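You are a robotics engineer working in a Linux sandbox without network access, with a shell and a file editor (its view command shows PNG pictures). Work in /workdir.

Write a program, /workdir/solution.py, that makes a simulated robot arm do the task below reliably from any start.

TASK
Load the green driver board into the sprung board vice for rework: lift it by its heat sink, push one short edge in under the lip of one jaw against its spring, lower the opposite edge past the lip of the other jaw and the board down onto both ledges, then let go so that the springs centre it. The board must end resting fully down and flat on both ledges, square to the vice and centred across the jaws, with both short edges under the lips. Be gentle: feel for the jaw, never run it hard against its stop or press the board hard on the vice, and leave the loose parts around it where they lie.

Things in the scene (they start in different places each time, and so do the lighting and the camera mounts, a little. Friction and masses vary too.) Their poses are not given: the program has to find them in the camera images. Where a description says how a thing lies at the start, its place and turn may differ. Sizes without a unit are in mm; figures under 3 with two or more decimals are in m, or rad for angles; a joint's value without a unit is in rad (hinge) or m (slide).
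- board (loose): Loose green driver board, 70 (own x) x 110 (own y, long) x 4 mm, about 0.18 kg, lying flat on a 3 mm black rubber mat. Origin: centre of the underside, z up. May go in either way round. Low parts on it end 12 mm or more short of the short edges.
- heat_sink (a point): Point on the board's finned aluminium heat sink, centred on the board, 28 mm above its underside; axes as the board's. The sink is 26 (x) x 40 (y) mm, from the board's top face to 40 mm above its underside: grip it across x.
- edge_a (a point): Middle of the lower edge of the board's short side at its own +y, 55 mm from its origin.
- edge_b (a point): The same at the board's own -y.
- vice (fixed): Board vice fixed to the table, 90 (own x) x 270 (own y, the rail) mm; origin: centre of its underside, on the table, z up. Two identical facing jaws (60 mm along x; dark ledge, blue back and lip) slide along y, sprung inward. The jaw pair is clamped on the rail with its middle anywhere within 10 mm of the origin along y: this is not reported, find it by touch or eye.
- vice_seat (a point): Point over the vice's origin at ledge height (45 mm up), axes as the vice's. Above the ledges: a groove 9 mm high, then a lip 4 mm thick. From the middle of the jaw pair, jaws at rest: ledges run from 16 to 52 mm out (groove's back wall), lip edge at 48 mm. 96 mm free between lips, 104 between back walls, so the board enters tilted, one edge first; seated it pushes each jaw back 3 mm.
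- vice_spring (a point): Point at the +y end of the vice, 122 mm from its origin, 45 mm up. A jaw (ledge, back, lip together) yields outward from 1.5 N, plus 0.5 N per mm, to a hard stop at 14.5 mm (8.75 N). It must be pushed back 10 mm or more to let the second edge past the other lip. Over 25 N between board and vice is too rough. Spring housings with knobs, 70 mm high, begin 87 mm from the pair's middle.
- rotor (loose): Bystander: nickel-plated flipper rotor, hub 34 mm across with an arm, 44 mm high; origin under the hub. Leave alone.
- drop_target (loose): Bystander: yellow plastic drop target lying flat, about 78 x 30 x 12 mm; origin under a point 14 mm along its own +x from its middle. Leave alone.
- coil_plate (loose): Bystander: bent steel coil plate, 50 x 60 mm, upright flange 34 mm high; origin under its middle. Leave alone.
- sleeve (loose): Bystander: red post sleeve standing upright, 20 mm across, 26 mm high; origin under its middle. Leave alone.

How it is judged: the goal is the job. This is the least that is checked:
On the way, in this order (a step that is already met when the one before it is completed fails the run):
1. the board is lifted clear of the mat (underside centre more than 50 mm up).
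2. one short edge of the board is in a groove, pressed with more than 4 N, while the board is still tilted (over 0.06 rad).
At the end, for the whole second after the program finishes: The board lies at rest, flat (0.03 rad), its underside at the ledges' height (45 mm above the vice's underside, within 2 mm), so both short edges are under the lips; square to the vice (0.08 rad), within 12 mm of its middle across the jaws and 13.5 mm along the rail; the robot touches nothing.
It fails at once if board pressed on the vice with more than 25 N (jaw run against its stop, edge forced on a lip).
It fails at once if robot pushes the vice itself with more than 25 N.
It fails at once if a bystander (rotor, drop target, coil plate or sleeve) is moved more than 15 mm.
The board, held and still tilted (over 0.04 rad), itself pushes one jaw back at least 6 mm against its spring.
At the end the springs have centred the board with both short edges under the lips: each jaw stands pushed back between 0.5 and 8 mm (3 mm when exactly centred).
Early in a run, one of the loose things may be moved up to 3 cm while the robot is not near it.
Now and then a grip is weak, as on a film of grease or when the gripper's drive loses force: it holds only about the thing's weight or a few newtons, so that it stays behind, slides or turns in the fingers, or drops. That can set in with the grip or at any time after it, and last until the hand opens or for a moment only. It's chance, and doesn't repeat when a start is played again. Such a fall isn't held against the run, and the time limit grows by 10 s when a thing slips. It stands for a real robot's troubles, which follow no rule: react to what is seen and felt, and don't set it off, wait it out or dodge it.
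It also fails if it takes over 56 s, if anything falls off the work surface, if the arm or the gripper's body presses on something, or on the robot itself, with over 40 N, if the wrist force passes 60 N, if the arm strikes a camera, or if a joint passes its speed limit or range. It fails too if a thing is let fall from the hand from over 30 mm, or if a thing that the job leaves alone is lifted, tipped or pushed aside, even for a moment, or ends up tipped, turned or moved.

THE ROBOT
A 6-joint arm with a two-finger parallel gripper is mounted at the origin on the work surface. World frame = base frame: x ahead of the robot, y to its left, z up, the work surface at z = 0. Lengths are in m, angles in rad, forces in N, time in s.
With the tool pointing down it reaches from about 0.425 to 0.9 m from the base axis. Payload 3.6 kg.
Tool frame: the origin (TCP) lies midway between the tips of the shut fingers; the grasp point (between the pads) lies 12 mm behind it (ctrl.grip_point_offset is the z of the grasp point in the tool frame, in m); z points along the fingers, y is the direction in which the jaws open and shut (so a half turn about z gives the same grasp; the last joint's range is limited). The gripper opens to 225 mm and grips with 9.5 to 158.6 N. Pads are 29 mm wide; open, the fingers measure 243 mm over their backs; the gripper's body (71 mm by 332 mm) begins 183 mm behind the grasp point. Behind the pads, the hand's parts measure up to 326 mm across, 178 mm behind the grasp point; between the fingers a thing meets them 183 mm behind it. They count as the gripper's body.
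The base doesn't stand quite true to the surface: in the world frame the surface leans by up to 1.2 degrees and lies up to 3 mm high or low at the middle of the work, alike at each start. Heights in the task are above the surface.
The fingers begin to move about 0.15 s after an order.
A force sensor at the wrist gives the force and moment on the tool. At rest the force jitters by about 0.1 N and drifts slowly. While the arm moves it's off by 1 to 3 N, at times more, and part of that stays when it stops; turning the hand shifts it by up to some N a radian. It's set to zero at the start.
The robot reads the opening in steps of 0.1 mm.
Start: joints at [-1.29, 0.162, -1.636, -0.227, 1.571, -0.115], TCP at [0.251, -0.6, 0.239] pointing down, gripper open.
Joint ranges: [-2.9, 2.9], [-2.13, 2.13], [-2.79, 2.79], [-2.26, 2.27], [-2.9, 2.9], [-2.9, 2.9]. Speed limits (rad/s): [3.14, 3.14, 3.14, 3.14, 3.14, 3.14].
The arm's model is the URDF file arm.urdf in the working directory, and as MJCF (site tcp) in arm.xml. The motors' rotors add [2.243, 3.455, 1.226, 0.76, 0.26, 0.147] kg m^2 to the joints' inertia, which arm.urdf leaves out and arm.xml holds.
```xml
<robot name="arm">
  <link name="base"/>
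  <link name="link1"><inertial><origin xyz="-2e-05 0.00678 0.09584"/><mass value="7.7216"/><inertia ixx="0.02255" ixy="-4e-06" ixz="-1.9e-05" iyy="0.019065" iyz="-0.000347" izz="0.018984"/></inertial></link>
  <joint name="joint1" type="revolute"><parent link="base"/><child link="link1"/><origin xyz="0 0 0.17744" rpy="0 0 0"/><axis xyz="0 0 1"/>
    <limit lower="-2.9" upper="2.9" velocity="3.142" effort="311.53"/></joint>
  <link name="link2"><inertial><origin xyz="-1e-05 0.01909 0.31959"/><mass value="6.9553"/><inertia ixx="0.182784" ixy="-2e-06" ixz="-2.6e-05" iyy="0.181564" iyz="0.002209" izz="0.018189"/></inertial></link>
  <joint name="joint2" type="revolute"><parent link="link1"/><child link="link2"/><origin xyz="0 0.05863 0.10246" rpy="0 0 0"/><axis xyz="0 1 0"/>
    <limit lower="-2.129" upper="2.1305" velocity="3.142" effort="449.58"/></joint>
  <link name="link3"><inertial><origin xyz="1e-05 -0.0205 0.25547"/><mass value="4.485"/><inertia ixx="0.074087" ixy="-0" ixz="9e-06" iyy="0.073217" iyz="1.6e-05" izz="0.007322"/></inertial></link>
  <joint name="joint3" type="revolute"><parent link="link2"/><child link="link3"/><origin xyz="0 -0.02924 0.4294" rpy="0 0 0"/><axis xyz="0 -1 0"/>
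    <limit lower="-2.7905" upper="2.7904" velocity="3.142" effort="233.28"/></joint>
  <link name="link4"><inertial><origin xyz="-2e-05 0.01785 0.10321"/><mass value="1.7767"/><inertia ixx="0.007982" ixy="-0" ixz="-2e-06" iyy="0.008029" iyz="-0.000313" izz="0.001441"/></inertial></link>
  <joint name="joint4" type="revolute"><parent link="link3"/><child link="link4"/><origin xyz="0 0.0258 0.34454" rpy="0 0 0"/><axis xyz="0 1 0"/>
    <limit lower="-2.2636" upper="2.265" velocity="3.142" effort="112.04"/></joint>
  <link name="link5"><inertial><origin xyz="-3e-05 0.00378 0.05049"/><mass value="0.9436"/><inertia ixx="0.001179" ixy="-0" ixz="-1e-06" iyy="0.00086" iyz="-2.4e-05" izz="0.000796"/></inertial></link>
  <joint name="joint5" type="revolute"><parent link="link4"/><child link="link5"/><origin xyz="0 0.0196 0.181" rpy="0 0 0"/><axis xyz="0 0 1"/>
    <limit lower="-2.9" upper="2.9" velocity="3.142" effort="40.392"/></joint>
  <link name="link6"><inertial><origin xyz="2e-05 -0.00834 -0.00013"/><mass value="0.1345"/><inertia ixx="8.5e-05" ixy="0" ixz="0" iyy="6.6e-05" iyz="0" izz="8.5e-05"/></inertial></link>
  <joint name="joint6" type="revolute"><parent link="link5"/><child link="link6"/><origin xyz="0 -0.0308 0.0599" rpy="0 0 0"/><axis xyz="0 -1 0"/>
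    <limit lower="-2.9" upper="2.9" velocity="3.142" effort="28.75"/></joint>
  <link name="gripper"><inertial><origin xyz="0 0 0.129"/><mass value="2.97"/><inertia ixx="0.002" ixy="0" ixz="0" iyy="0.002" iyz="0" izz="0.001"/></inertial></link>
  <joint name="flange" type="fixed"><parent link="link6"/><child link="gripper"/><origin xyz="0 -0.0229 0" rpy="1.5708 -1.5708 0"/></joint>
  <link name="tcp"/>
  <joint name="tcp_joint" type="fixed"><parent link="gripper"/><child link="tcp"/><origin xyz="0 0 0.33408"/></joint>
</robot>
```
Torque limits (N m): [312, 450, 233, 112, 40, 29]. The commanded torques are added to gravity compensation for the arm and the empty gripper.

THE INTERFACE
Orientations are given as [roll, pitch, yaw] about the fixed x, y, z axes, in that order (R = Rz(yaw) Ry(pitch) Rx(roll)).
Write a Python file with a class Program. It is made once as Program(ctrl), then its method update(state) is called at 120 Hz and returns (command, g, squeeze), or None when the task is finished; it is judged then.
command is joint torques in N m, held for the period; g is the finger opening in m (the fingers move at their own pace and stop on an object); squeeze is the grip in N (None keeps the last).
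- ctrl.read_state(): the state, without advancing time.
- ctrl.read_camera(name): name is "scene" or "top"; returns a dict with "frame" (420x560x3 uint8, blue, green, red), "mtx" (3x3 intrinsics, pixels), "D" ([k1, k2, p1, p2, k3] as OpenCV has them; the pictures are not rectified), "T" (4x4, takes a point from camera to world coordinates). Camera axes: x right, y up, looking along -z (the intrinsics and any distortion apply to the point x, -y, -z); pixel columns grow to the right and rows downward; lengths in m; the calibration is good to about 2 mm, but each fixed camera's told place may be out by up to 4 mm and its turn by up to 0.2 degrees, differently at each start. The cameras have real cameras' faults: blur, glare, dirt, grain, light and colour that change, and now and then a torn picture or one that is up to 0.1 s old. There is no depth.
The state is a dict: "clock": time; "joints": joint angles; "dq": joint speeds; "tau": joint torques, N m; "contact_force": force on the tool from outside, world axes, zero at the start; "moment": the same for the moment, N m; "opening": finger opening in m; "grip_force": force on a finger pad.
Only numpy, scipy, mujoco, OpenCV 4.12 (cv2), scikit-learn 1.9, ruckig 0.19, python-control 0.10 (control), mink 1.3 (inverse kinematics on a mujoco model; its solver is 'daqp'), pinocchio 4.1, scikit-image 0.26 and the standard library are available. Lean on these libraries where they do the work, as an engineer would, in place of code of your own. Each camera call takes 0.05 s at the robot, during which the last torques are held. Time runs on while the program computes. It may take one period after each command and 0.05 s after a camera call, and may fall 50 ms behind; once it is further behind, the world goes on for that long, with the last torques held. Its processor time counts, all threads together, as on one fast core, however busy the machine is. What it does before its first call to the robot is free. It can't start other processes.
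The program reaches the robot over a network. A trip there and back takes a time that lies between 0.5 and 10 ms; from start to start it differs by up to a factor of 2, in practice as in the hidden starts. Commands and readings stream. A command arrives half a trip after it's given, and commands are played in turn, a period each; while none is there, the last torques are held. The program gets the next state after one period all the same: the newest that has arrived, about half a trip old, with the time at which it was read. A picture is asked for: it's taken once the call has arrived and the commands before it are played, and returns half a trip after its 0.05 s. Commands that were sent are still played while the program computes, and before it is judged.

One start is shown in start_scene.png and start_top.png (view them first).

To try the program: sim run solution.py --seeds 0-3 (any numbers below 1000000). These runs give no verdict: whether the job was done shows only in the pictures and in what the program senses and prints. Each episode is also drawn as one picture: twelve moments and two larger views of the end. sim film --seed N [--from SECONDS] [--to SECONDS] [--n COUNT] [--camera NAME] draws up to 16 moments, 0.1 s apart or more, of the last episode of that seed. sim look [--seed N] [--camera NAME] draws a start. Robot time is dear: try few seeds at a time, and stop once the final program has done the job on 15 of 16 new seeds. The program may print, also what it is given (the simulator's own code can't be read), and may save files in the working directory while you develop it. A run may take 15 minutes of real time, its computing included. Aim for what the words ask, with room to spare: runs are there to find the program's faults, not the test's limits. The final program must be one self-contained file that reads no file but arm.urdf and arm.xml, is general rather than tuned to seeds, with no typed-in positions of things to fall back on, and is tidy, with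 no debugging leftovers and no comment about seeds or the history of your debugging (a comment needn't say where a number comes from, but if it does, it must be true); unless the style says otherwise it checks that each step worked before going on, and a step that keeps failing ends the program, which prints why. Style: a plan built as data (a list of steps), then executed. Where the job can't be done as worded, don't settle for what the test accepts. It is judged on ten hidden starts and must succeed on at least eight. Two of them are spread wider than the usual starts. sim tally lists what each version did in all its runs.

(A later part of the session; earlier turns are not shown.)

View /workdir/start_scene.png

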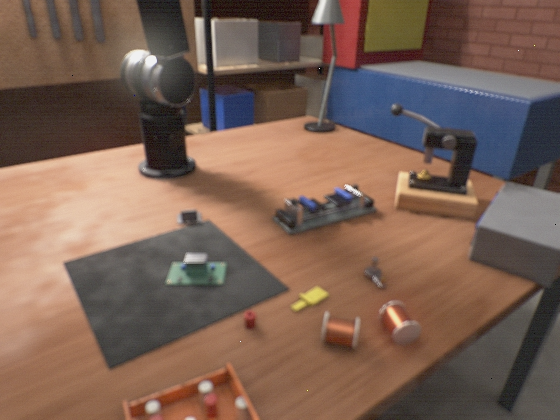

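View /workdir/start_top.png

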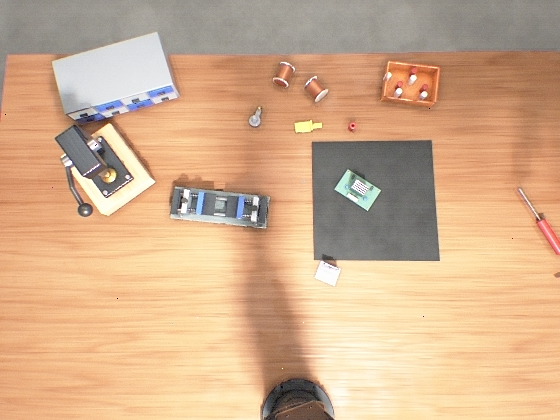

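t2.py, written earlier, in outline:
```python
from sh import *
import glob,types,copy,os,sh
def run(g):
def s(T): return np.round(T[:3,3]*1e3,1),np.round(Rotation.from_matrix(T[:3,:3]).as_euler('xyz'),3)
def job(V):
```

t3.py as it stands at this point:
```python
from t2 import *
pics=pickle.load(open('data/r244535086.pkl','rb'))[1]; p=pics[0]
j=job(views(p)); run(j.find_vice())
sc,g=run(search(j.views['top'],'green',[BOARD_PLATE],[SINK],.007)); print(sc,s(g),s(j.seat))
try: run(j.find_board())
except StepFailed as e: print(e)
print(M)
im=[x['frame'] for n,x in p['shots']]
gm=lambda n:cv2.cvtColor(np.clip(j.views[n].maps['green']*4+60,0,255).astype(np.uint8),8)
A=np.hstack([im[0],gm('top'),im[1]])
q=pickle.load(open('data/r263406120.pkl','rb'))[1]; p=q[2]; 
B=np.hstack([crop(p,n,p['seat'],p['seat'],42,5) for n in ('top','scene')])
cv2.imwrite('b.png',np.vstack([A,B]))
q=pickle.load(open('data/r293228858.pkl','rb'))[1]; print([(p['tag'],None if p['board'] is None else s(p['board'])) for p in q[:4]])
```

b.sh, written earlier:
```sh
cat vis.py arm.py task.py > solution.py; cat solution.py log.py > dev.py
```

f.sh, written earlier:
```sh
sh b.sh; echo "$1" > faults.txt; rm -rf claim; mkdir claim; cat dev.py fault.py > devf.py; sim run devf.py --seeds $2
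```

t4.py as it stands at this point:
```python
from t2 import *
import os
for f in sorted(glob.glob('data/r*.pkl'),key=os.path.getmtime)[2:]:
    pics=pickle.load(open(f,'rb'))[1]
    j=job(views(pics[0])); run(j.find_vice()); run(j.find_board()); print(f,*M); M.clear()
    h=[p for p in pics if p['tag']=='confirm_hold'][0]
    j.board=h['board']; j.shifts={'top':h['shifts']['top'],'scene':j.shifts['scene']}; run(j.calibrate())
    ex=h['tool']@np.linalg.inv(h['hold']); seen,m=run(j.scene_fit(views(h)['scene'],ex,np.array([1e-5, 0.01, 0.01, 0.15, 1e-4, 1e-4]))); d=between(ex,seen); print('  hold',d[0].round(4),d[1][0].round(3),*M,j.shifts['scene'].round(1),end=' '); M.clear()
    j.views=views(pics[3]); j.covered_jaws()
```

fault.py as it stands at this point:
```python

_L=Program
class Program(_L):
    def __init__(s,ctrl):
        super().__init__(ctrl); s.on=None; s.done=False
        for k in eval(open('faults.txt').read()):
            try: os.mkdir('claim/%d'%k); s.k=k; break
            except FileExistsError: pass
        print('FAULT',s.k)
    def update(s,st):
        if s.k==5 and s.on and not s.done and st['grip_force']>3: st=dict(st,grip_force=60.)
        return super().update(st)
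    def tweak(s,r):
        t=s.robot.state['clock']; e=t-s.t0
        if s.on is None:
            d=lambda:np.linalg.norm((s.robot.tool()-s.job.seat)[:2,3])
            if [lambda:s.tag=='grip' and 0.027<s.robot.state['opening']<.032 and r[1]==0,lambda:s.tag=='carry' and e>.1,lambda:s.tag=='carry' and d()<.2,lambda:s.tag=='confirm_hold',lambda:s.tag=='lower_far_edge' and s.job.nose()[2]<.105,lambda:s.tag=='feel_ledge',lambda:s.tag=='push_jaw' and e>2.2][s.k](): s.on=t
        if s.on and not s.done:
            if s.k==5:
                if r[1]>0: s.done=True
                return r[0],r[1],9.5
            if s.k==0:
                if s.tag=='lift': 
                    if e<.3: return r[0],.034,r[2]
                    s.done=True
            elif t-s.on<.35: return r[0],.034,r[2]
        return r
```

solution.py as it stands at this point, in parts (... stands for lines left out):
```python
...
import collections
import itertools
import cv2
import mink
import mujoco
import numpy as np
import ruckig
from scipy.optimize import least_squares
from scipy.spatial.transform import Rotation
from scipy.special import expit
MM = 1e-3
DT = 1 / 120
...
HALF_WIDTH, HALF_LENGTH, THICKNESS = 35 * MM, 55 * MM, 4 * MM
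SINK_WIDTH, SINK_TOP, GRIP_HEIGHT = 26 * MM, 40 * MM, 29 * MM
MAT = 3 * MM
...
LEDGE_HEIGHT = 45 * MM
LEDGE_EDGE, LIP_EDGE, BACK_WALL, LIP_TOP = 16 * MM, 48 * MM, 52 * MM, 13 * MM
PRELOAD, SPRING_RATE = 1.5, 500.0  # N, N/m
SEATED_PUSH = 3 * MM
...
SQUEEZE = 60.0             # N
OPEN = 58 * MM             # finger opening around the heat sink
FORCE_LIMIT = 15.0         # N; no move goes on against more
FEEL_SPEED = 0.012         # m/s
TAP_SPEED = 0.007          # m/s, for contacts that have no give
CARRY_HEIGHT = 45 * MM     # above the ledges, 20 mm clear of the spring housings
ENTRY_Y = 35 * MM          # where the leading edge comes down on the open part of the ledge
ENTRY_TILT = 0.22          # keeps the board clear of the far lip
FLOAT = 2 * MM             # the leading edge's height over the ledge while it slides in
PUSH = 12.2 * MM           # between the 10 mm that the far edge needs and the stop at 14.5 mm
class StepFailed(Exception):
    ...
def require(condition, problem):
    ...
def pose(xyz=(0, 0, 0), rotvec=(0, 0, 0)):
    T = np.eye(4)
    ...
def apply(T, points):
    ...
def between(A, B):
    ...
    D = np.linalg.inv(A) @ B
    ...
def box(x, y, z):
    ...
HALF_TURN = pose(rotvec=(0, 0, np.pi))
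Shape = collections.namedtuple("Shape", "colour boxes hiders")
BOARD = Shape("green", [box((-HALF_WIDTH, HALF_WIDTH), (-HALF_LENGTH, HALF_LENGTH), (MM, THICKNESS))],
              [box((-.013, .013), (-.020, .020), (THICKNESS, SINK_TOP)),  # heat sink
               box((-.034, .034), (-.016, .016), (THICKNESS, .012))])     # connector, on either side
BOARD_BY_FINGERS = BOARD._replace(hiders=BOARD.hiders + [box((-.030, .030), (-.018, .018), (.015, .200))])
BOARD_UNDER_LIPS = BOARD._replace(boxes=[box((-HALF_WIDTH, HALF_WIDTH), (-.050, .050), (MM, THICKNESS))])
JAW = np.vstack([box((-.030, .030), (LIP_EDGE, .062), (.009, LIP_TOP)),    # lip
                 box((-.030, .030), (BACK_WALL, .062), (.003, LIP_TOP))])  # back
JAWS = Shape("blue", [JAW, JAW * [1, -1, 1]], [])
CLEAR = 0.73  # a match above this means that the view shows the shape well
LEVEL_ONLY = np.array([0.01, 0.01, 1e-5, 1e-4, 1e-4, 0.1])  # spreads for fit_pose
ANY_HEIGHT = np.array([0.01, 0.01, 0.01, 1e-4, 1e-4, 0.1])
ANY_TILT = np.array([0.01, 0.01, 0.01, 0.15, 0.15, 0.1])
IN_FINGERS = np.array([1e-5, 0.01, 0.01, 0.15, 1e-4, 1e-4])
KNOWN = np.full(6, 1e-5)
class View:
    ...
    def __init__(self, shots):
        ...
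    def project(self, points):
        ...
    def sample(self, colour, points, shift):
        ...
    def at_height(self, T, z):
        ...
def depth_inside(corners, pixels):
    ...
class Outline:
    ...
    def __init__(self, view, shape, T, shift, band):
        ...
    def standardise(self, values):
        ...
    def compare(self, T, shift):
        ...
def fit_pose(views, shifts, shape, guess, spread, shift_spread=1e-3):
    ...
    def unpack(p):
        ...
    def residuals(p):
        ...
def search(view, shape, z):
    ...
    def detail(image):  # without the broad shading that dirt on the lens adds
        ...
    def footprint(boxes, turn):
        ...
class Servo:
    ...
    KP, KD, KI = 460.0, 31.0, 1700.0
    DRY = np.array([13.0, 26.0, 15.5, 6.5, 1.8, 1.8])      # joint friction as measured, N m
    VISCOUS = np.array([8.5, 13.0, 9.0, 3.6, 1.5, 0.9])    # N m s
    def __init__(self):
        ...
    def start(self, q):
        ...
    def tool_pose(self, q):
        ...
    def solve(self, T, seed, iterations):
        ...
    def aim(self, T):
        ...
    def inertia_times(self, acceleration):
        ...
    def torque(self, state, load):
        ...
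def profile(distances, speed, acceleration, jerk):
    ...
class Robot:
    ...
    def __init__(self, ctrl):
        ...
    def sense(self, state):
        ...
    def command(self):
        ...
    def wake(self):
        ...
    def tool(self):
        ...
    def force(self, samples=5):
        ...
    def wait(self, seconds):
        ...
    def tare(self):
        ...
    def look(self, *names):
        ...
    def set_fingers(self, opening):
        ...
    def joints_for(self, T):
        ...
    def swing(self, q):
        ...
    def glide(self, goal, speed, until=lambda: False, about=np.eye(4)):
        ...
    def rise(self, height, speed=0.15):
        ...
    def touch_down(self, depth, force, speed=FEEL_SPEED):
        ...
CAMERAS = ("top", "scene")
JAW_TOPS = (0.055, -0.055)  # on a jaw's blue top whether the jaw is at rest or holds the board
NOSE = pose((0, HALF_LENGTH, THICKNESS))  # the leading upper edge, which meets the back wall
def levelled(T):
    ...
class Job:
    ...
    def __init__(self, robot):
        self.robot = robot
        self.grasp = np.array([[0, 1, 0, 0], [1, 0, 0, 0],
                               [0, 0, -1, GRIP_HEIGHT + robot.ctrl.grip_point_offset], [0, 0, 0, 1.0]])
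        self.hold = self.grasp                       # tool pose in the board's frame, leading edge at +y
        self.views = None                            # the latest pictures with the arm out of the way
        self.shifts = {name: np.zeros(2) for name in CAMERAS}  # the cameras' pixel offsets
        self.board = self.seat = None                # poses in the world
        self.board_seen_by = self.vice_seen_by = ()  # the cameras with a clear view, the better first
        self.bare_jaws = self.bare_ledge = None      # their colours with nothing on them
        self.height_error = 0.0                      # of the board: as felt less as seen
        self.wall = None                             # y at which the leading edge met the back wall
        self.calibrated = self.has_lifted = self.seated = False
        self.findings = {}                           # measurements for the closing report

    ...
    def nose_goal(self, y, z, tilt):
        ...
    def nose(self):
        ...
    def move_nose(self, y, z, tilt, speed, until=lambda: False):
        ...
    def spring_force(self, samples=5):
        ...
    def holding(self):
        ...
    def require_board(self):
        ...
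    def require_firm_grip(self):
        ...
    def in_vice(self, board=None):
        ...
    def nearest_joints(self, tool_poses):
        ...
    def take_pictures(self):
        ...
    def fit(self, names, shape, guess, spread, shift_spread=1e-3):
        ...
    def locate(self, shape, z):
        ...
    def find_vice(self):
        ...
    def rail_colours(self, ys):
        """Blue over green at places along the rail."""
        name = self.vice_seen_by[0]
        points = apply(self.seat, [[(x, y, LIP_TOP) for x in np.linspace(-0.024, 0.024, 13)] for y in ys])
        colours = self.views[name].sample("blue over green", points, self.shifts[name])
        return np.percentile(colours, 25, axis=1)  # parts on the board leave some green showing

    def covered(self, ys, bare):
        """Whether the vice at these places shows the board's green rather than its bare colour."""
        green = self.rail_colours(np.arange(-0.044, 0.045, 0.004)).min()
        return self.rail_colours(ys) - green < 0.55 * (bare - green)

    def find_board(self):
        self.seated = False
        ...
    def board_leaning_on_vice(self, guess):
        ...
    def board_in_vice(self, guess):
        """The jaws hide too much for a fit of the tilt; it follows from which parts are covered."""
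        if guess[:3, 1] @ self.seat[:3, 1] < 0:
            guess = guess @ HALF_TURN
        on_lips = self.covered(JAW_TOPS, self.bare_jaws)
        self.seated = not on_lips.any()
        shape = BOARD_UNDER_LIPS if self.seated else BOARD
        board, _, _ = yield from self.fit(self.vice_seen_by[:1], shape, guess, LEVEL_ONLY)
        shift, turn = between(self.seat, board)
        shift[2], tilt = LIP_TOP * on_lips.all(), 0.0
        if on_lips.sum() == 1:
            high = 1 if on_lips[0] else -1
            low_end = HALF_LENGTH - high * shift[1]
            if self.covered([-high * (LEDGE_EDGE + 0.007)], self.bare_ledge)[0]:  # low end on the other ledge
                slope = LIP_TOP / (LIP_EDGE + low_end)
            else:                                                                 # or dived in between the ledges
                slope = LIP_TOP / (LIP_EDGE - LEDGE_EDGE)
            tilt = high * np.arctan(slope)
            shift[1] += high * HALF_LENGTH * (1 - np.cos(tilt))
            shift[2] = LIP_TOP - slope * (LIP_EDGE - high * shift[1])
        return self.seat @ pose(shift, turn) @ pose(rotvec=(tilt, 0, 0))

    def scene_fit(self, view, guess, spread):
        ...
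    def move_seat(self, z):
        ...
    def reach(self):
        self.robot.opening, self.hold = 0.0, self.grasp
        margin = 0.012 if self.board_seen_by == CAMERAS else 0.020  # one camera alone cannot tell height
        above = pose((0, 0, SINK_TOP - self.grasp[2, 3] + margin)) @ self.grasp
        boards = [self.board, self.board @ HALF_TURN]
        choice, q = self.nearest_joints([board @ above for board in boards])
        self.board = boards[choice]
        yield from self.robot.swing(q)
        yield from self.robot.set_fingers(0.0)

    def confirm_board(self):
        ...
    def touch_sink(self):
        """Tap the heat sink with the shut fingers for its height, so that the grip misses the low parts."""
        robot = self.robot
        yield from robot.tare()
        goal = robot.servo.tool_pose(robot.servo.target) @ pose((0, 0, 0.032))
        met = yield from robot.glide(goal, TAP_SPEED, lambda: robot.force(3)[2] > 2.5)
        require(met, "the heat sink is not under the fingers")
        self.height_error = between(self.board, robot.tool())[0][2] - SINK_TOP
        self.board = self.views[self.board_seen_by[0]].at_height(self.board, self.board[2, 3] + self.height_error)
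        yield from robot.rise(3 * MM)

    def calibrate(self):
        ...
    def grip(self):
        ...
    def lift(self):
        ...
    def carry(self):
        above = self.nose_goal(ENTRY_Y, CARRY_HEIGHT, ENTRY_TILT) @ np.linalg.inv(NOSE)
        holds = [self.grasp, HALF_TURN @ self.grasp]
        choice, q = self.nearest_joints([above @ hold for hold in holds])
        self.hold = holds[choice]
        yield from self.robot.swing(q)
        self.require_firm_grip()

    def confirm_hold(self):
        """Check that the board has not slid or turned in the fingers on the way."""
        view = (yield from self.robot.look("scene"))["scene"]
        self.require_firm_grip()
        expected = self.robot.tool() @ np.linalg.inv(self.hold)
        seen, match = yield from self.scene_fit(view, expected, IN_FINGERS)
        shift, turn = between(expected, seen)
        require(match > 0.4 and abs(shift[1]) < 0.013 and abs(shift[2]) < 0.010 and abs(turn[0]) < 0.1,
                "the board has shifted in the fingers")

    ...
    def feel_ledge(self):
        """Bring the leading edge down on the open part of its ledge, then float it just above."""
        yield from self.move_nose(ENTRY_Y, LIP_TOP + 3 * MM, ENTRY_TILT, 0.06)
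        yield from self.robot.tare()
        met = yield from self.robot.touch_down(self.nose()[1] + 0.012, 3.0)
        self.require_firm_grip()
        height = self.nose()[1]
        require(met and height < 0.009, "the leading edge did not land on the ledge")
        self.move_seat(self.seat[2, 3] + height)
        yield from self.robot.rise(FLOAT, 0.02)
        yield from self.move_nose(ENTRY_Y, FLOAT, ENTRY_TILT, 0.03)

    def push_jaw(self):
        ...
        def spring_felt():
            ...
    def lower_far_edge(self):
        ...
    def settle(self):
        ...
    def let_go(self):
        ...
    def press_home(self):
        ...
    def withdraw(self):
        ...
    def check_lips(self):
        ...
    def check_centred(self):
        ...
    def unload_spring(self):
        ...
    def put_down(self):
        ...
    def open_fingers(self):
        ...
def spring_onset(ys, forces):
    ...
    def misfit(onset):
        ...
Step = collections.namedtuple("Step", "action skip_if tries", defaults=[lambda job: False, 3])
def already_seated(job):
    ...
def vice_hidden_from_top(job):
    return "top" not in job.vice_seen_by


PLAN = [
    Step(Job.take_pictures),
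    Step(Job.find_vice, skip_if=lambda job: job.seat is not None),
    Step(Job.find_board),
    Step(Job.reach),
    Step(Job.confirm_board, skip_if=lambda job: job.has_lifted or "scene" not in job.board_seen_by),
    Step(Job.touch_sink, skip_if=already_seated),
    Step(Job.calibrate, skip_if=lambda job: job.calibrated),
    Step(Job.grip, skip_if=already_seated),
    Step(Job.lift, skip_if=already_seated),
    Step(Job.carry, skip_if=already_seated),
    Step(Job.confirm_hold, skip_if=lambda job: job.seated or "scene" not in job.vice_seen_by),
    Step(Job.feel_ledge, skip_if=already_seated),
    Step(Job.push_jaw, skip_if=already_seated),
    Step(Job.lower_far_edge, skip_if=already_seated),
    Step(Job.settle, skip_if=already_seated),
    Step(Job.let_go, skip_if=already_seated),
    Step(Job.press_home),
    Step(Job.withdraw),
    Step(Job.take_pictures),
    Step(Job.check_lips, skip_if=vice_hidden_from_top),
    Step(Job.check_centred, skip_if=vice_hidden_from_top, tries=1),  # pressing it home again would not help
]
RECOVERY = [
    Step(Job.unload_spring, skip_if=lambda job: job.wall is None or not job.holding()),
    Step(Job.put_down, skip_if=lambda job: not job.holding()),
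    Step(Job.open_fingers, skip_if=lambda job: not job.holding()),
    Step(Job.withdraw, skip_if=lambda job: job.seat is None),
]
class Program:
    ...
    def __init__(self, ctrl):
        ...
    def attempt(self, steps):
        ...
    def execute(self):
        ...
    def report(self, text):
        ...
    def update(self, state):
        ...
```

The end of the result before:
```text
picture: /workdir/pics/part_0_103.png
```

```bash
cd /workdir; sim run dev.py --seeds 103 | tee o.txt; cat > t3.py <<'E'
from t2 import *
f=sorted(glob.glob('data/r*.pkl'),key=os.path.getmtime)[-1]
pics=pickle.load(open(f,'rb'))[1]; rows=[]
j=job(views(pics[0])); run(j.find_vice()); run(j.find_board()); print(*M); M.clear()
for h in pics:
    if h['tag']=='confirm_hold':
        j.shifts=h['shifts']; ex=h['tool']@np.linalg.inv(h['hold']); seen,m=run(j.scene_fit(views(h)['scene'],ex,IN_FINGERS)); print([x.round(4) for x in between(ex,seen)],m)
        rows.append(crop(h,'scene',ex,ex))
cv2.imwrite('b.png',np.vstack(rows))
E
python t3.py
```

View /workdir/b.png

```text
seed 103: ran (23.31 s, 0.06 s of it while the program computed)
  peaks (forces smoothed over 0.04 s; joint_speed as a share of its limit): {'wrist_N': 10.68, 'joint_speed': 0.69}
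  printed:
    22.0 s: the board is seated: jaw pushed back with 7.7 N, -1.6 mm from the felt ledge height, -2.4 mm across and -0.3 mm along from the middle, turned +0.005 rad
    data/r961299998.pkl [1.01 1.07 1.07 1.05 0.97 1.03]
seed 103 drawn, picture: /workdir/pics/film_37_103.png
1 run
t0.96/s0.90 t0.97 t0.95/s0.68 t0.96 t0.41/s0.53 s0.54
[array([ 0.    , -0.0083, -0.0002]), array([-0.0443,  0.    , -0.    ])] 0.5560695045144949
Traceback (most recent call last):
  File "/workdir/t3.py", line 8, in <module>
    rows.append(crop(h,'scene',ex,ex))
                ~~~~^^^^^^^^^^^^^^^^^
  File "/workdir/sh.py", line 11, in crop
    h=cv2.convexHull(((v.project(apply(ov,BOARD_PLATE))+p['shifts'][n]-o+.5)*k).astype(np.int32)); cv2.polylines(g,[h],True,(0,0,255))
                                          ^^^^^^^^^^^
NameError: name 'BOARD_PLATE' is not defined
```

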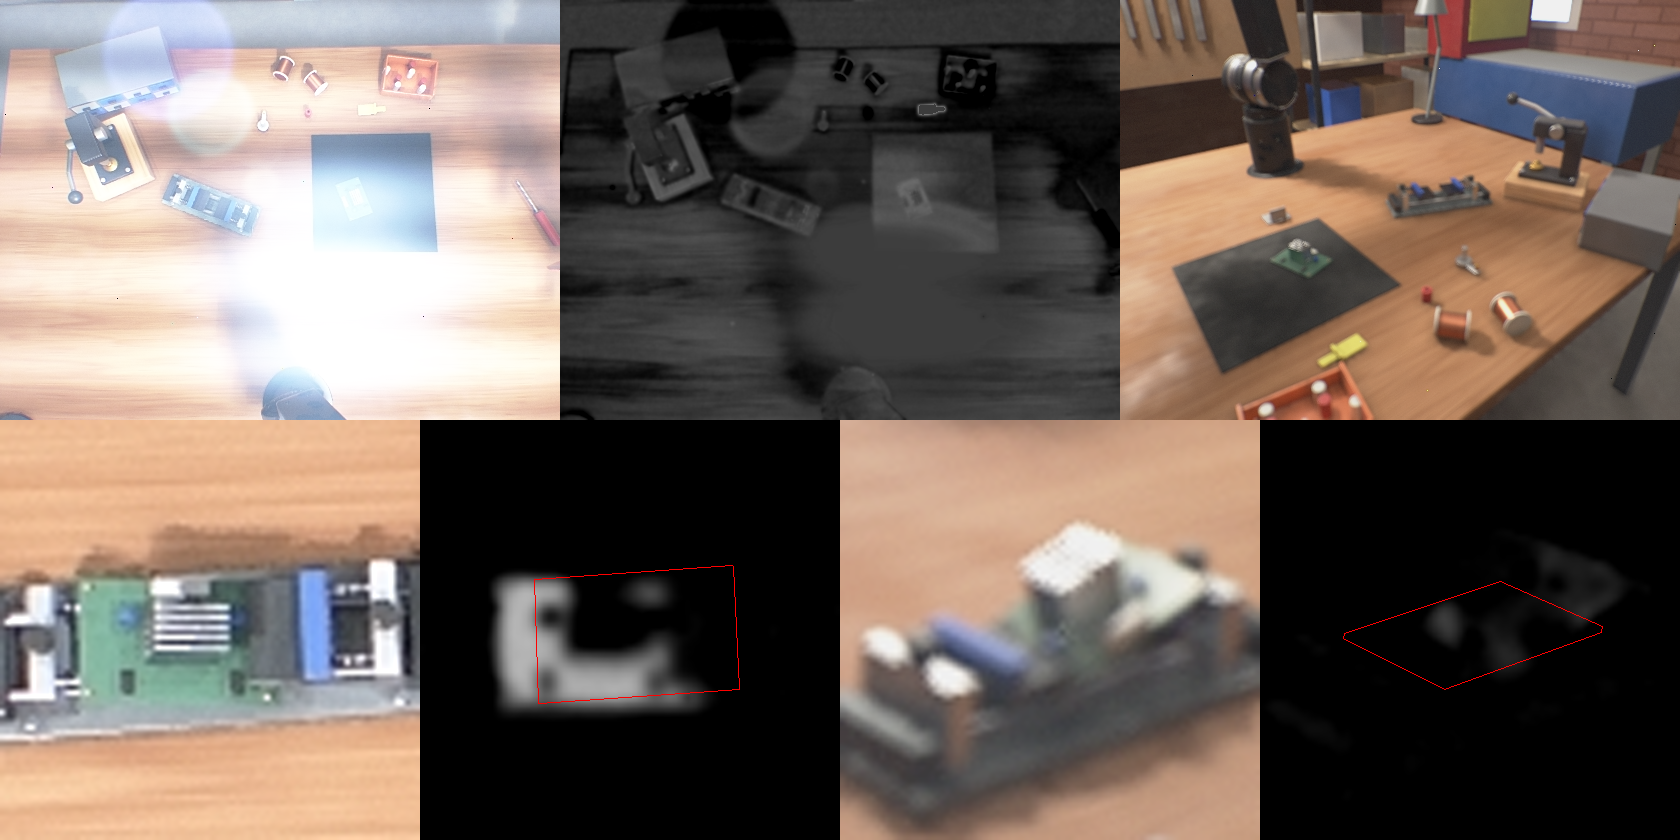

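```bash
cd /workdir; sed -i 's/BOARD_PLATE/BOARD.boxes[0]/' sh.py; sed -i "s/^cv2.imwrite.*/rows.append(crop(pics[0],'scene',j.board,j.board)); cv2.imwrite('b.png',np.hstack(rows))/" t3.py; python t3.py
```

View /workdir/b.png

View /workdir/pics/part_0_103.png

```text
t0.96/s0.90 t0.97 t0.95/s0.68 t0.96 t0.41/s0.53 s0.54
[array([ 0.    , -0.0083, -0.0002]), array([-0.0443,  0.    , -0.    ])] 0.5560695045144949
```

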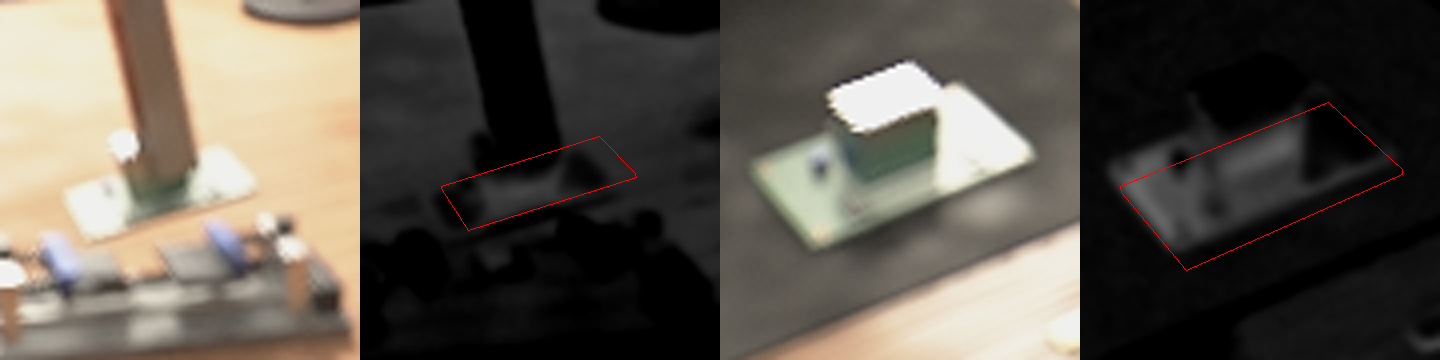

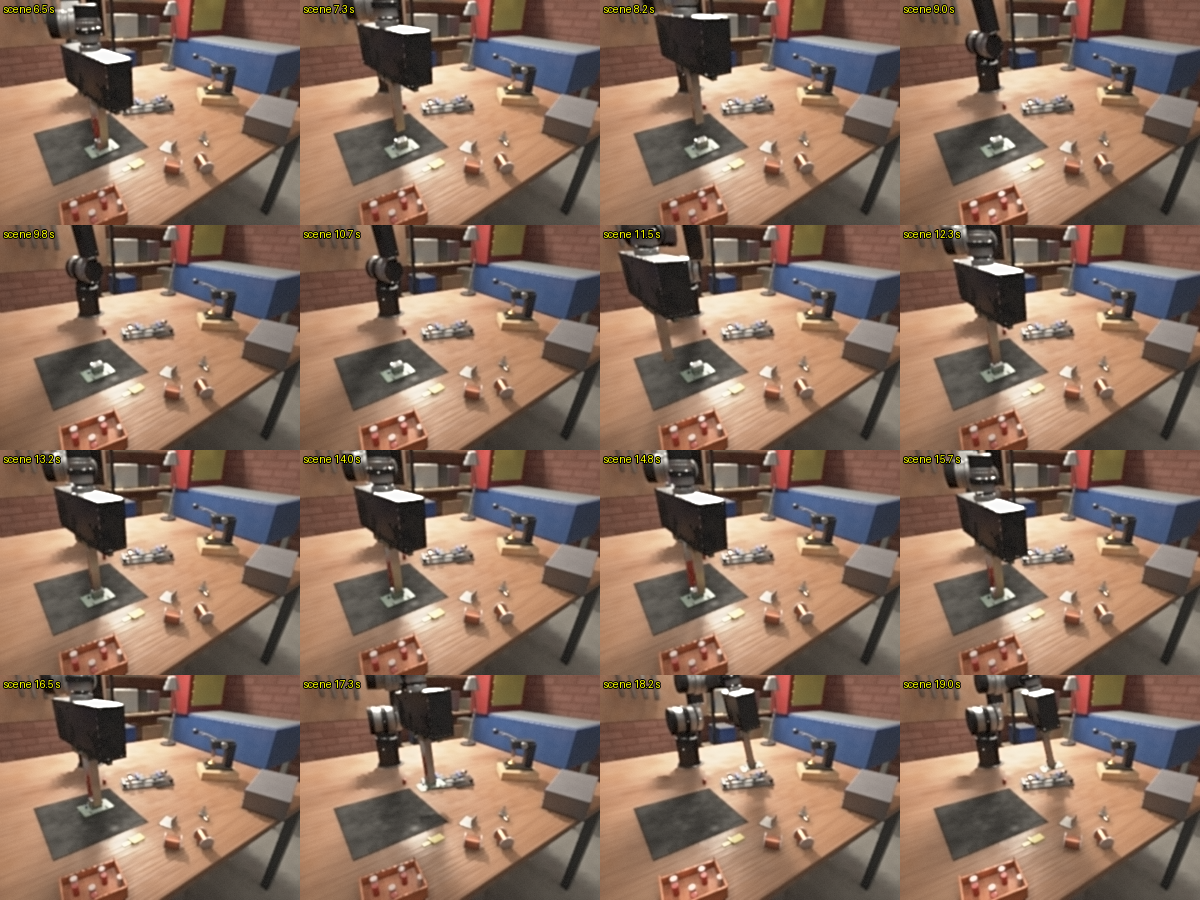

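```bash
cd /workdir; python - <<'E'
s=open('task.py').read()
s=s.replace('''        require(match > 0.4 and abs(shift[1]) < 0.013 and abs(shift[2]) < 0.010 and abs(turn[0]) < 0.1,
                "the board has shifted in the fingers")
''','''        self.hold_seen = match > CLEAR  # a reflection can hide the green; then touch alone decides
        in_place = abs(shift[1]) < 0.014 and abs(shift[2]) < 0.010 and abs(turn[0]) < 0.12
        require(in_place or not self.hold_seen, "the board has shifted in the fingers")
''')
s=s.replace("self.hold = holds[choice]","self.hold, self.hold_seen = holds[choice], False").replace("self.calibrated = self.has_lifted = self.seated = False","self.calibrated = self.has_lifted = self.hold_seen = self.seated = False")
s=s.replace("        yield from self.move_nose(ENTRY_Y, LIP_TOP + 3 * MM, ENTRY_TILT, 0.06)","        margin = 0.003 if self.hold_seen else 0.012\n        yield from self.move_nose(ENTRY_Y, LIP_TOP + margin, ENTRY_TILT, 0.06)")
s=s.replace('''    def covered(self, ys, bare):
        """Whether the vice at these places shows the board's green rather than its bare colour."""''','''    def covered(self, ys, bare, share=0.55):
        """Whether the vice at these places shows less than a share of its bare colour, the rest being board."""''').replace("< 0.55 * (bare - green)","< share * (bare - green)")
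s=s.replace('''            if self.covered([-high * (LEDGE_EDGE + 0.007)], self.bare_ledge)[0]:  # low end on the other ledge
                slope = LIP_TOP / (LIP_EDGE + low_end)
            else:                                                                 # or dived in between the ledges
''','''            probe = np.clip(low_end - 0.008, LEDGE_EDGE + 0.002, LEDGE_EDGE + 0.007)
            if self.covered([-high * probe], self.bare_ledge, 0.68)[0]:  # the low end lies on the other ledge
                slope = LIP_TOP / (LIP_EDGE + low_end)
            else:                                                        # or has dived in between the ledges
''')
s=s.replace("Check that the board has not slid or turned in the fingers on the way.","Check, if the scene camera can tell, that the board has not slid or turned in the fingers.")
open('task.py','w').write(s)
s=open('fault.py').read()
s=s.replace("        print('FAULT',s.k)\n","""        print('FAULT',s.k)
        j=s.job; f=j.require_firm_grip; s.c=0; cv=j.covered
        def g():
            f()
            if s.k==7 and s.tag=='carry' and s.c<2: s.c+=1; raise StepFailed('forced')
        def c(ys,bare,*a):
            gr=j.rail_colours(np.arange(-0.044, 0.045, 0.004)).min(); print(np.round(ys,3),((j.rail_colours(ys)-gr)/(bare-gr)).round(2)); return cv(ys,bare,*a)
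        j.require_firm_grip=g; j.covered=c; ms=j.move_seat
        j.move_seat=lambda z:(print('dz',round(z-j.seat[2,3],4)),ms(z))
""").replace("e>2.2][s.k]","e>2.2,lambda:False][s.k]")
open('fault.py','w').write(s)
E
sh f.sh "[7]" 103; cat > t3.py <<'E'
from t2 import *
f=sorted(glob.glob('data/r*.pkl'),key=os.path.getmtime)[-1]
for p in pickle.load(open(f,'rb'))[1]:
    if p['board'] is not None: print(p['tag'],round(p['t'],1),[x.round(3) for x in between(p['seat'],p['board'])])
E
python t3.py
```

```text
seed 103: ran (49.59 s, 0.3 s of it while the program computed)
  peaks (forces smoothed over 0.04 s; joint_speed as a share of its limit): {'wrist_N': 10.87, 'joint_speed': 0.7}
  printed:
    FAULT 7
    8.7 s: carry failed: forced
    [ 0.055 -0.055] [0.96 0.04]
    [0.023] [0.09]
    22.1 s: carry failed: forced
    [ 0.055 -0.055] [0.95 0.05]
    [0.023] [0.07]
    dz 0.0063
    [ 0.055 -0.055] [0.85 0.84]
    48.1 s: the board is seated: jaw pushed back with 7.6 N, -0.5 mm from the felt ledge height, -2.2 mm across and -0.5 mm along from the middle, turned +0.009 rad
    data/r152774740.pkl [1.   1.07 1.07 1.03 1.06 1.03]
seed 103 drawn, picture: /workdir/pics/film_38_103.png
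1 run
take_pictures 15.6 [array([-0.286,  0.252, -0.031]), array([ 0.   , -0.   ,  0.407])]
take_pictures 27.2 [array([-0.003, -0.019,  0.015]), array([2.00e-03, 2.39e-01, 3.12e+00])]
confirm_hold 34.0 [array([-0.003, -0.017,  0.015]), array([1.000e-03, 2.360e-01, 3.127e+00])]
take_pictures 48.1 [array([-0.   , -0.001,  0.   ]), array([0.006, 0.   , 0.001])]
```

```bash
cd /workdir; python - <<'E'
s=open('task.py').read()
s=s.replace("self.nose()[1] + 0.012, 3.0","self.nose()[1] + 0.016, 3.0").replace("height < 0.009","height < 0.012")
s=s.replace("        margin = 0.012 if self.board_seen_by == CAMERAS else 0.020  # one camera alone cannot tell height\n","        margin = 0.015 if self.board_seen_by == CAMERAS else 0.025  # one camera alone cannot tell height\n")
s=s.replace("goal = robot.servo.tool_pose(robot.servo.target) @ pose((0, 0, 0.032))","goal = self.board @ pose((0, 0, SINK_TOP - 0.016 - self.grasp[2, 3])) @ self.grasp")
open('task.py','w').write(s)
E
sh b.sh; sim run solution.py --seeds 200-207 | grep -v drawn
```

```text
seed 200: ran (25.63 s)
  peaks (forces smoothed over 0.04 s; joint_speed as a share of its limit): {'wrist_N': 10.83, 'joint_speed': 0.67}
  printed:
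    24.3 s: the board is seated: jaw pushed back with 7.4 N, -0.4 mm from the felt ledge height, -0.1 mm across and -0.2 mm along from the middle, turned +0.004 rad
seed 201: ran (35.42 s)
  peaks (forces smoothed over 0.04 s; joint_speed as a share of its limit): {'wrist_N': 11.36, 'joint_speed': 0.67}
  printed:
    8.3 s: lift failed: the heat sink is not between the fingers
    34.1 s: the board is seated: jaw pushed back with 7.6 N, -3.9 mm from the felt ledge height, -0.5 mm across and -0.6 mm along from the middle, turned +0.003 rad
seed 202: ran (25.05 s)
  peaks (forces smoothed over 0.04 s; joint_speed as a share of its limit): {'wrist_N': 10.9, 'joint_speed': 0.54}
  printed:
    23.7 s: the board is seated: jaw pushed back with 7.2 N, -0.9 mm from the felt ledge height, -1.5 mm across and -0.3 mm along from the middle, turned +0.001 rad
seed 203: ran (24.98 s)
  peaks (forces smoothed over 0.04 s; joint_speed as a share of its limit): {'wrist_N': 10.46, 'joint_speed': 0.54}
  printed:
    23.7 s: the board is seated: jaw pushed back with 7.5 N, -0.8 mm from the felt ledge height, +2.1 mm across and -1.3 mm along from the middle, turned +0.004 rad
seed 204: ran (25.29 s)
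  peaks (forces smoothed over 0.04 s; joint_speed as a share of its limit): {'wrist_N': 10.6, 'joint_speed': 0.54}
  printed:
    24.0 s: the board is seated: jaw pushed back with 7.7 N, -0.6 mm from the felt ledge height, -4.1 mm across and -0.3 mm along from the middle, turned +0.007 rad
seed 205: ran (29.92 s)
  peaks (forces smoothed over 0.04 s; joint_speed as a share of its limit): {'wrist_N': 10.75, 'joint_speed': 0.64}
  printed:
    2.7 s: confirm_board failed: the board has been moved
    28.6 s: the board is seated: jaw pushed back with 7.7 N, -0.5 mm from the felt ledge height, -0.7 mm across and -1.5 mm along from the middle, turned +0.003 rad
seed 206: ran (25.16 s)
  peaks (forces smoothed over 0.04 s; joint_speed as a share of its limit): {'wrist_N': 10.59, 'joint_speed': 0.7}
  printed:
    23.9 s: the board is seated: jaw pushed back with 7.3 N, -1.0 mm from the felt ledge height, +3.1 mm across and -0.6 mm along from the middle, turned +0.003 rad
seed 207: ran (25.64 s)
  peaks (forces smoothed over 0.04 s; joint_speed as a share of its limit): {'wrist_N': 10.93, 'joint_speed': 0.7}
  printed:
    24.3 s: the board is seated: jaw pushed back with 7.5 N, -0.5 mm from the felt ledge height, +0.4 mm across and -1.3 mm along from the middle, turned -0.005 rad
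8 run
```

```bash
cd /workdir; sim run solution.py --seeds 208-215 | grep -v drawn; sim tally
```

```text
seed 208: ran (25.5 s)
  peaks (forces smoothed over 0.04 s; joint_speed as a share of its limit): {'wrist_N': 10.31, 'joint_speed': 0.7}
  printed:
    24.2 s: the board is seated: jaw pushed back with 7.6 N, -0.4 mm from the felt ledge height, +0.2 mm across and -1.3 mm along from the middle, turned +0.013 rad
seed 209: ran (26.09 s)
  peaks (forces smoothed over 0.04 s; joint_speed as a share of its limit): {'wrist_N': 10.51, 'joint_speed': 0.7}
  printed:
    24.8 s: the board is seated: jaw pushed back with 7.9 N, -0.3 mm from the felt ledge height, -2.8 mm across and -0.7 mm along from the middle, turned +0.004 rad
seed 210: ran (43.43 s)
  peaks (forces smoothed over 0.04 s; joint_speed as a share of its limit): {'wrist_N': 10.87, 'joint_speed': 0.67}
  printed:
    16.1 s: push_jaw failed: the board gave way in the fingers
    42.1 s: the board is seated: jaw pushed back with 7.4 N, -0.2 mm from the felt ledge height, -1.2 mm across and -0.4 mm along from the middle, turned -0.001 rad
seed 211: ran (25.34 s)
  peaks (forces smoothed over 0.04 s; joint_speed as a share of its limit): {'wrist_N': 10.66, 'joint_speed': 0.59}
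  printed:
    24.0 s: the board is seated: jaw pushed back with 7.3 N, -0.5 mm from the felt ledge height, +0.6 mm across and -0.7 mm along from the middle, turned -0.005 rad
seed 212: ran (25.2 s, 0.05 s of it while the program computed)
  peaks (forces smoothed over 0.04 s; joint_speed as a share of its limit): {'wrist_N': 11.43, 'joint_speed': 0.67}
  printed:
    23.9 s: the board is seated: jaw pushed back with 7.3 N, -0.4 mm from the felt ledge height, -0.8 mm across and +0.4 mm along from the middle, turned -0.004 rad
seed 213: ran (24.64 s)
  peaks (forces smoothed over 0.04 s; joint_speed as a share of its limit): {'wrist_N': 10.97, 'joint_speed': 0.7}
  printed:
    23.3 s: the board is seated: jaw pushed back with 7.5 N, -0.8 mm from the felt ledge height, +0.9 mm across and -1.1 mm along from the middle, turned +0.003 rad
seed 214: ran (42.82 s)
  peaks (forces smoothed over 0.04 s; joint_speed as a share of its limit): {'wrist_N': 11.5, 'joint_speed': 0.57}
  printed:
    15.1 s: push_jaw failed: the board gave way in the fingers
    41.5 s: the board is seated: jaw pushed back with 7.7 N, -0.5 mm from the felt ledge height, +1.7 mm across and -1.0 mm along from the middle, turned -0.003 rad
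seed 215: ran (30.0 s)
  peaks (forces smoothed over 0.04 s; joint_speed as a share of its limit): {'wrist_N': 10.34, 'joint_speed': 0.7}
  printed:
    2.7 s: confirm_board failed: the board has been moved
    28.7 s: the board is seated: jaw pushed back with 7.4 N, -0.8 mm from the felt ledge height, -1.2 mm across and +0.2 mm along from the middle, turned +0.007 rad
8 run
version 1, probe.py: 6 runs, on seeds 0-5; peak wrist force 1 N, highest fall 0 mm, largest shift of a thing to be left alone 0 mm
version 2, dev.py: 1 runs, on seeds 2; peak wrist force 41 N, highest fall 0 mm, largest shift of a thing to be left alone 0 mm
version 3, dev.py: 1 runs, on seeds 2; peak wrist force 14 N, highest fall 0 mm, largest shift of a thing to be left alone 0 mm
version 4, dev.py: 1 runs, on seeds 2; peak wrist force 39 N, highest fall 0 mm, largest shift of a thing to be left alone 0 mm
version 5, dev.py: 4 runs, on seeds 0-3; peak wrist force 11 N, highest fall 0 mm, largest shift of a thing to be left alone 0 mm
version 6, dev.py: 6 runs, on seeds 4-9; peak wrist force 12 N, highest fall 0 mm, largest shift of a thing to be left alone 0 mm
version 7, devf.py: 6 runs, on seeds 10-15; peak wrist force 15 N, highest fall 26 mm, largest shift of a thing to be left alone 0 mm
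version 8, devf.py: 3 runs, on seeds 10-12; peak wrist force 11 N, highest fall 52 mm, largest shift of a thing to be left alone 0 mm
version 9, solution.py: 8 runs, on seeds 100-107; peak wrist force 11 N, highest fall 1 mm, largest shift of a thing to be left alone 0 mm
version 10, dev.py: 1 runs, on seeds 103; peak wrist force 11 N, highest fall 0 mm, largest shift of a thing to be left alone 0 mm
version 11, devf.py: 1 runs, on seeds 103; peak wrist force 11 N, highest fall 1 mm, largest shift of a thing to be left alone 0 mm
version 12, solution.py as it stands: 16 runs, on seeds 200-215; peak wrist force 12 N, highest fall 0 mm, largest shift of a thing to be left alone 0 mm
```

```bash
cd /workdir; python - <<'E'
import cv2,glob,numpy as np,os,re,ast
T=[]
for s in range(200,216):
    im=cv2.imread(max(glob.glob('pics/film_*_%d.png'%s),key=os.path.getmtime))[675:]
    a=cv2.resize(im[150:310,150:350],None,fx=2.2,fy=2.2,interpolation=cv2.INTER_CUBIC); cv2.putText(a,str(s),(5,20),0,.7,(255,255,255),2); T.append(a)
cv2.imwrite('b.png',np.vstack([np.hstack(T[i:i+4]) for i in range(0,16,4)]))
src=open('solution.py').read()
print([w for w in set(re.findall(r'(?:def |^|self\.)([A-Za-z_]\w+)',src,re.M)) if len(re.findall(r'\b'+w+r'\b',src))==1 and ('def '+w in src or w.isupper())])
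print(len(src.splitlines()), re.findall(r'.*(?:seed|open\(|debug).*',src))
E
sed -n 1,75p solution.py
```

View /workdir/b.png

```text
[]
895 ['    def solve(self, T, seed, iterations):', '        self.kinematics.update(seed)', '        seed = self.home.copy()', '        seed[0] = np.arctan2(T[1, 3], T[0, 3])', '        q = self.servo.solve(T, seed, 15)']
"""Load the driver board into the sprung vice.

The cameras find the board and the jaws. Everything finer is felt: the heat sink's height, the
ledge, the jaw's spring and the far ledge. PLAN, near the end, lists the steps.
"""
import collections
import itertools

import cv2
import mink
import mujoco
import numpy as np
import ruckig
from scipy.optimize import least_squares
from scipy.spatial.transform import Rotation
from scipy.special import expit

MM = 1e-3
DT = 1 / 120

# Board, in its own frame.
HALF_WIDTH, HALF_LENGTH, THICKNESS = 35 * MM, 55 * MM, 4 * MM
SINK_WIDTH, SINK_TOP, GRIP_HEIGHT = 26 * MM, 40 * MM, 29 * MM
MAT = 3 * MM

# Vice, in the seat frame: the middle of the jaw pair at ledge height, y along the rail.
LEDGE_HEIGHT = 45 * MM
LEDGE_EDGE, LIP_EDGE, BACK_WALL, LIP_TOP = 16 * MM, 48 * MM, 52 * MM, 13 * MM
PRELOAD, SPRING_RATE = 1.5, 500.0  # N, N/m
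SEATED_PUSH = 3 * MM

# How the job is done.
SQUEEZE = 60.0             # N
OPEN = 58 * MM             # finger opening around the heat sink
FORCE_LIMIT = 15.0         # N; no move goes on against more
FEEL_SPEED = 0.012         # m/s
TAP_SPEED = 0.007          # m/s, for contacts that have no give
CARRY_HEIGHT = 45 * MM     # above the ledges, 20 mm clear of the spring housings
ENTRY_Y = 35 * MM          # where the leading edge comes down on the open part of the ledge
ENTRY_TILT = 0.22          # keeps the board clear of the far lip
FLOAT = 2 * MM             # the leading edge's height over the ledge while it slides in
PUSH = 12.2 * MM           # between the 10 mm that the far edge needs and the stop at 14.5 mm


class StepFailed(Exception):
    """A step's own check says that it did not work."""


def require(condition, problem):
    if not condition:
        raise StepFailed(problem)


# ---------------------------------------------------------------- geometry

def pose(xyz=(0, 0, 0), rotvec=(0, 0, 0)):
    T = np.eye(4)
    T[:3, :3] = Rotation.from_rotvec(rotvec).as_matrix()
    T[:3, 3] = xyz
    return T


def apply(T, points):
    return np.asarray(points) @ T[:3, :3].T + T[:3, 3]


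def between(A, B):
    """Shift and rotation vector that lead from pose A to pose B, in A's axes."""
    D = np.linalg.inv(A) @ B
    return D[:3, 3], Rotation.from_matrix(D[:3, :3]).as_rotvec()


def box(x, y, z):
    return np.array(list(itertools.product(x, y, z)), float)
```

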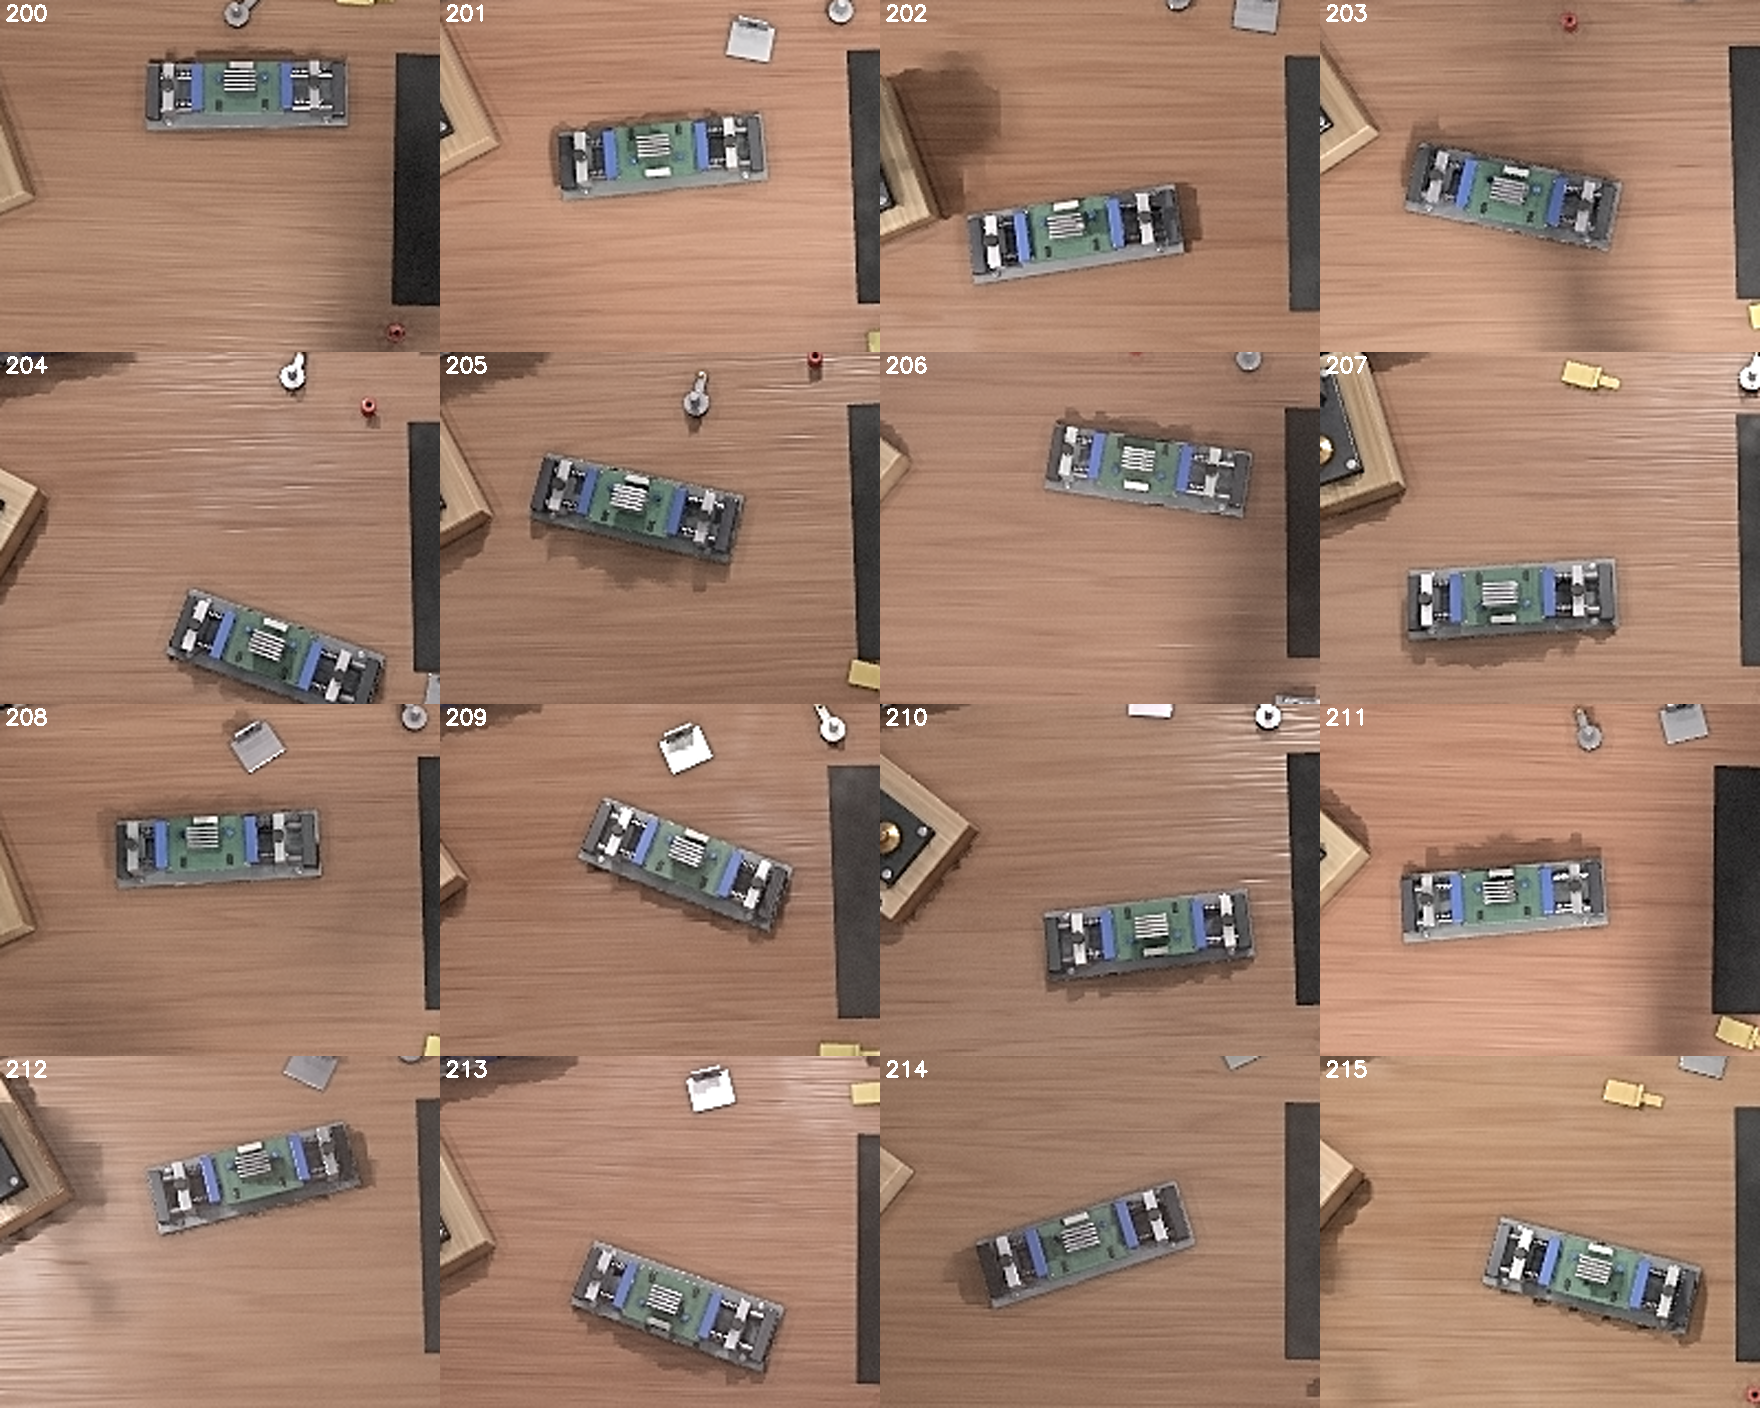

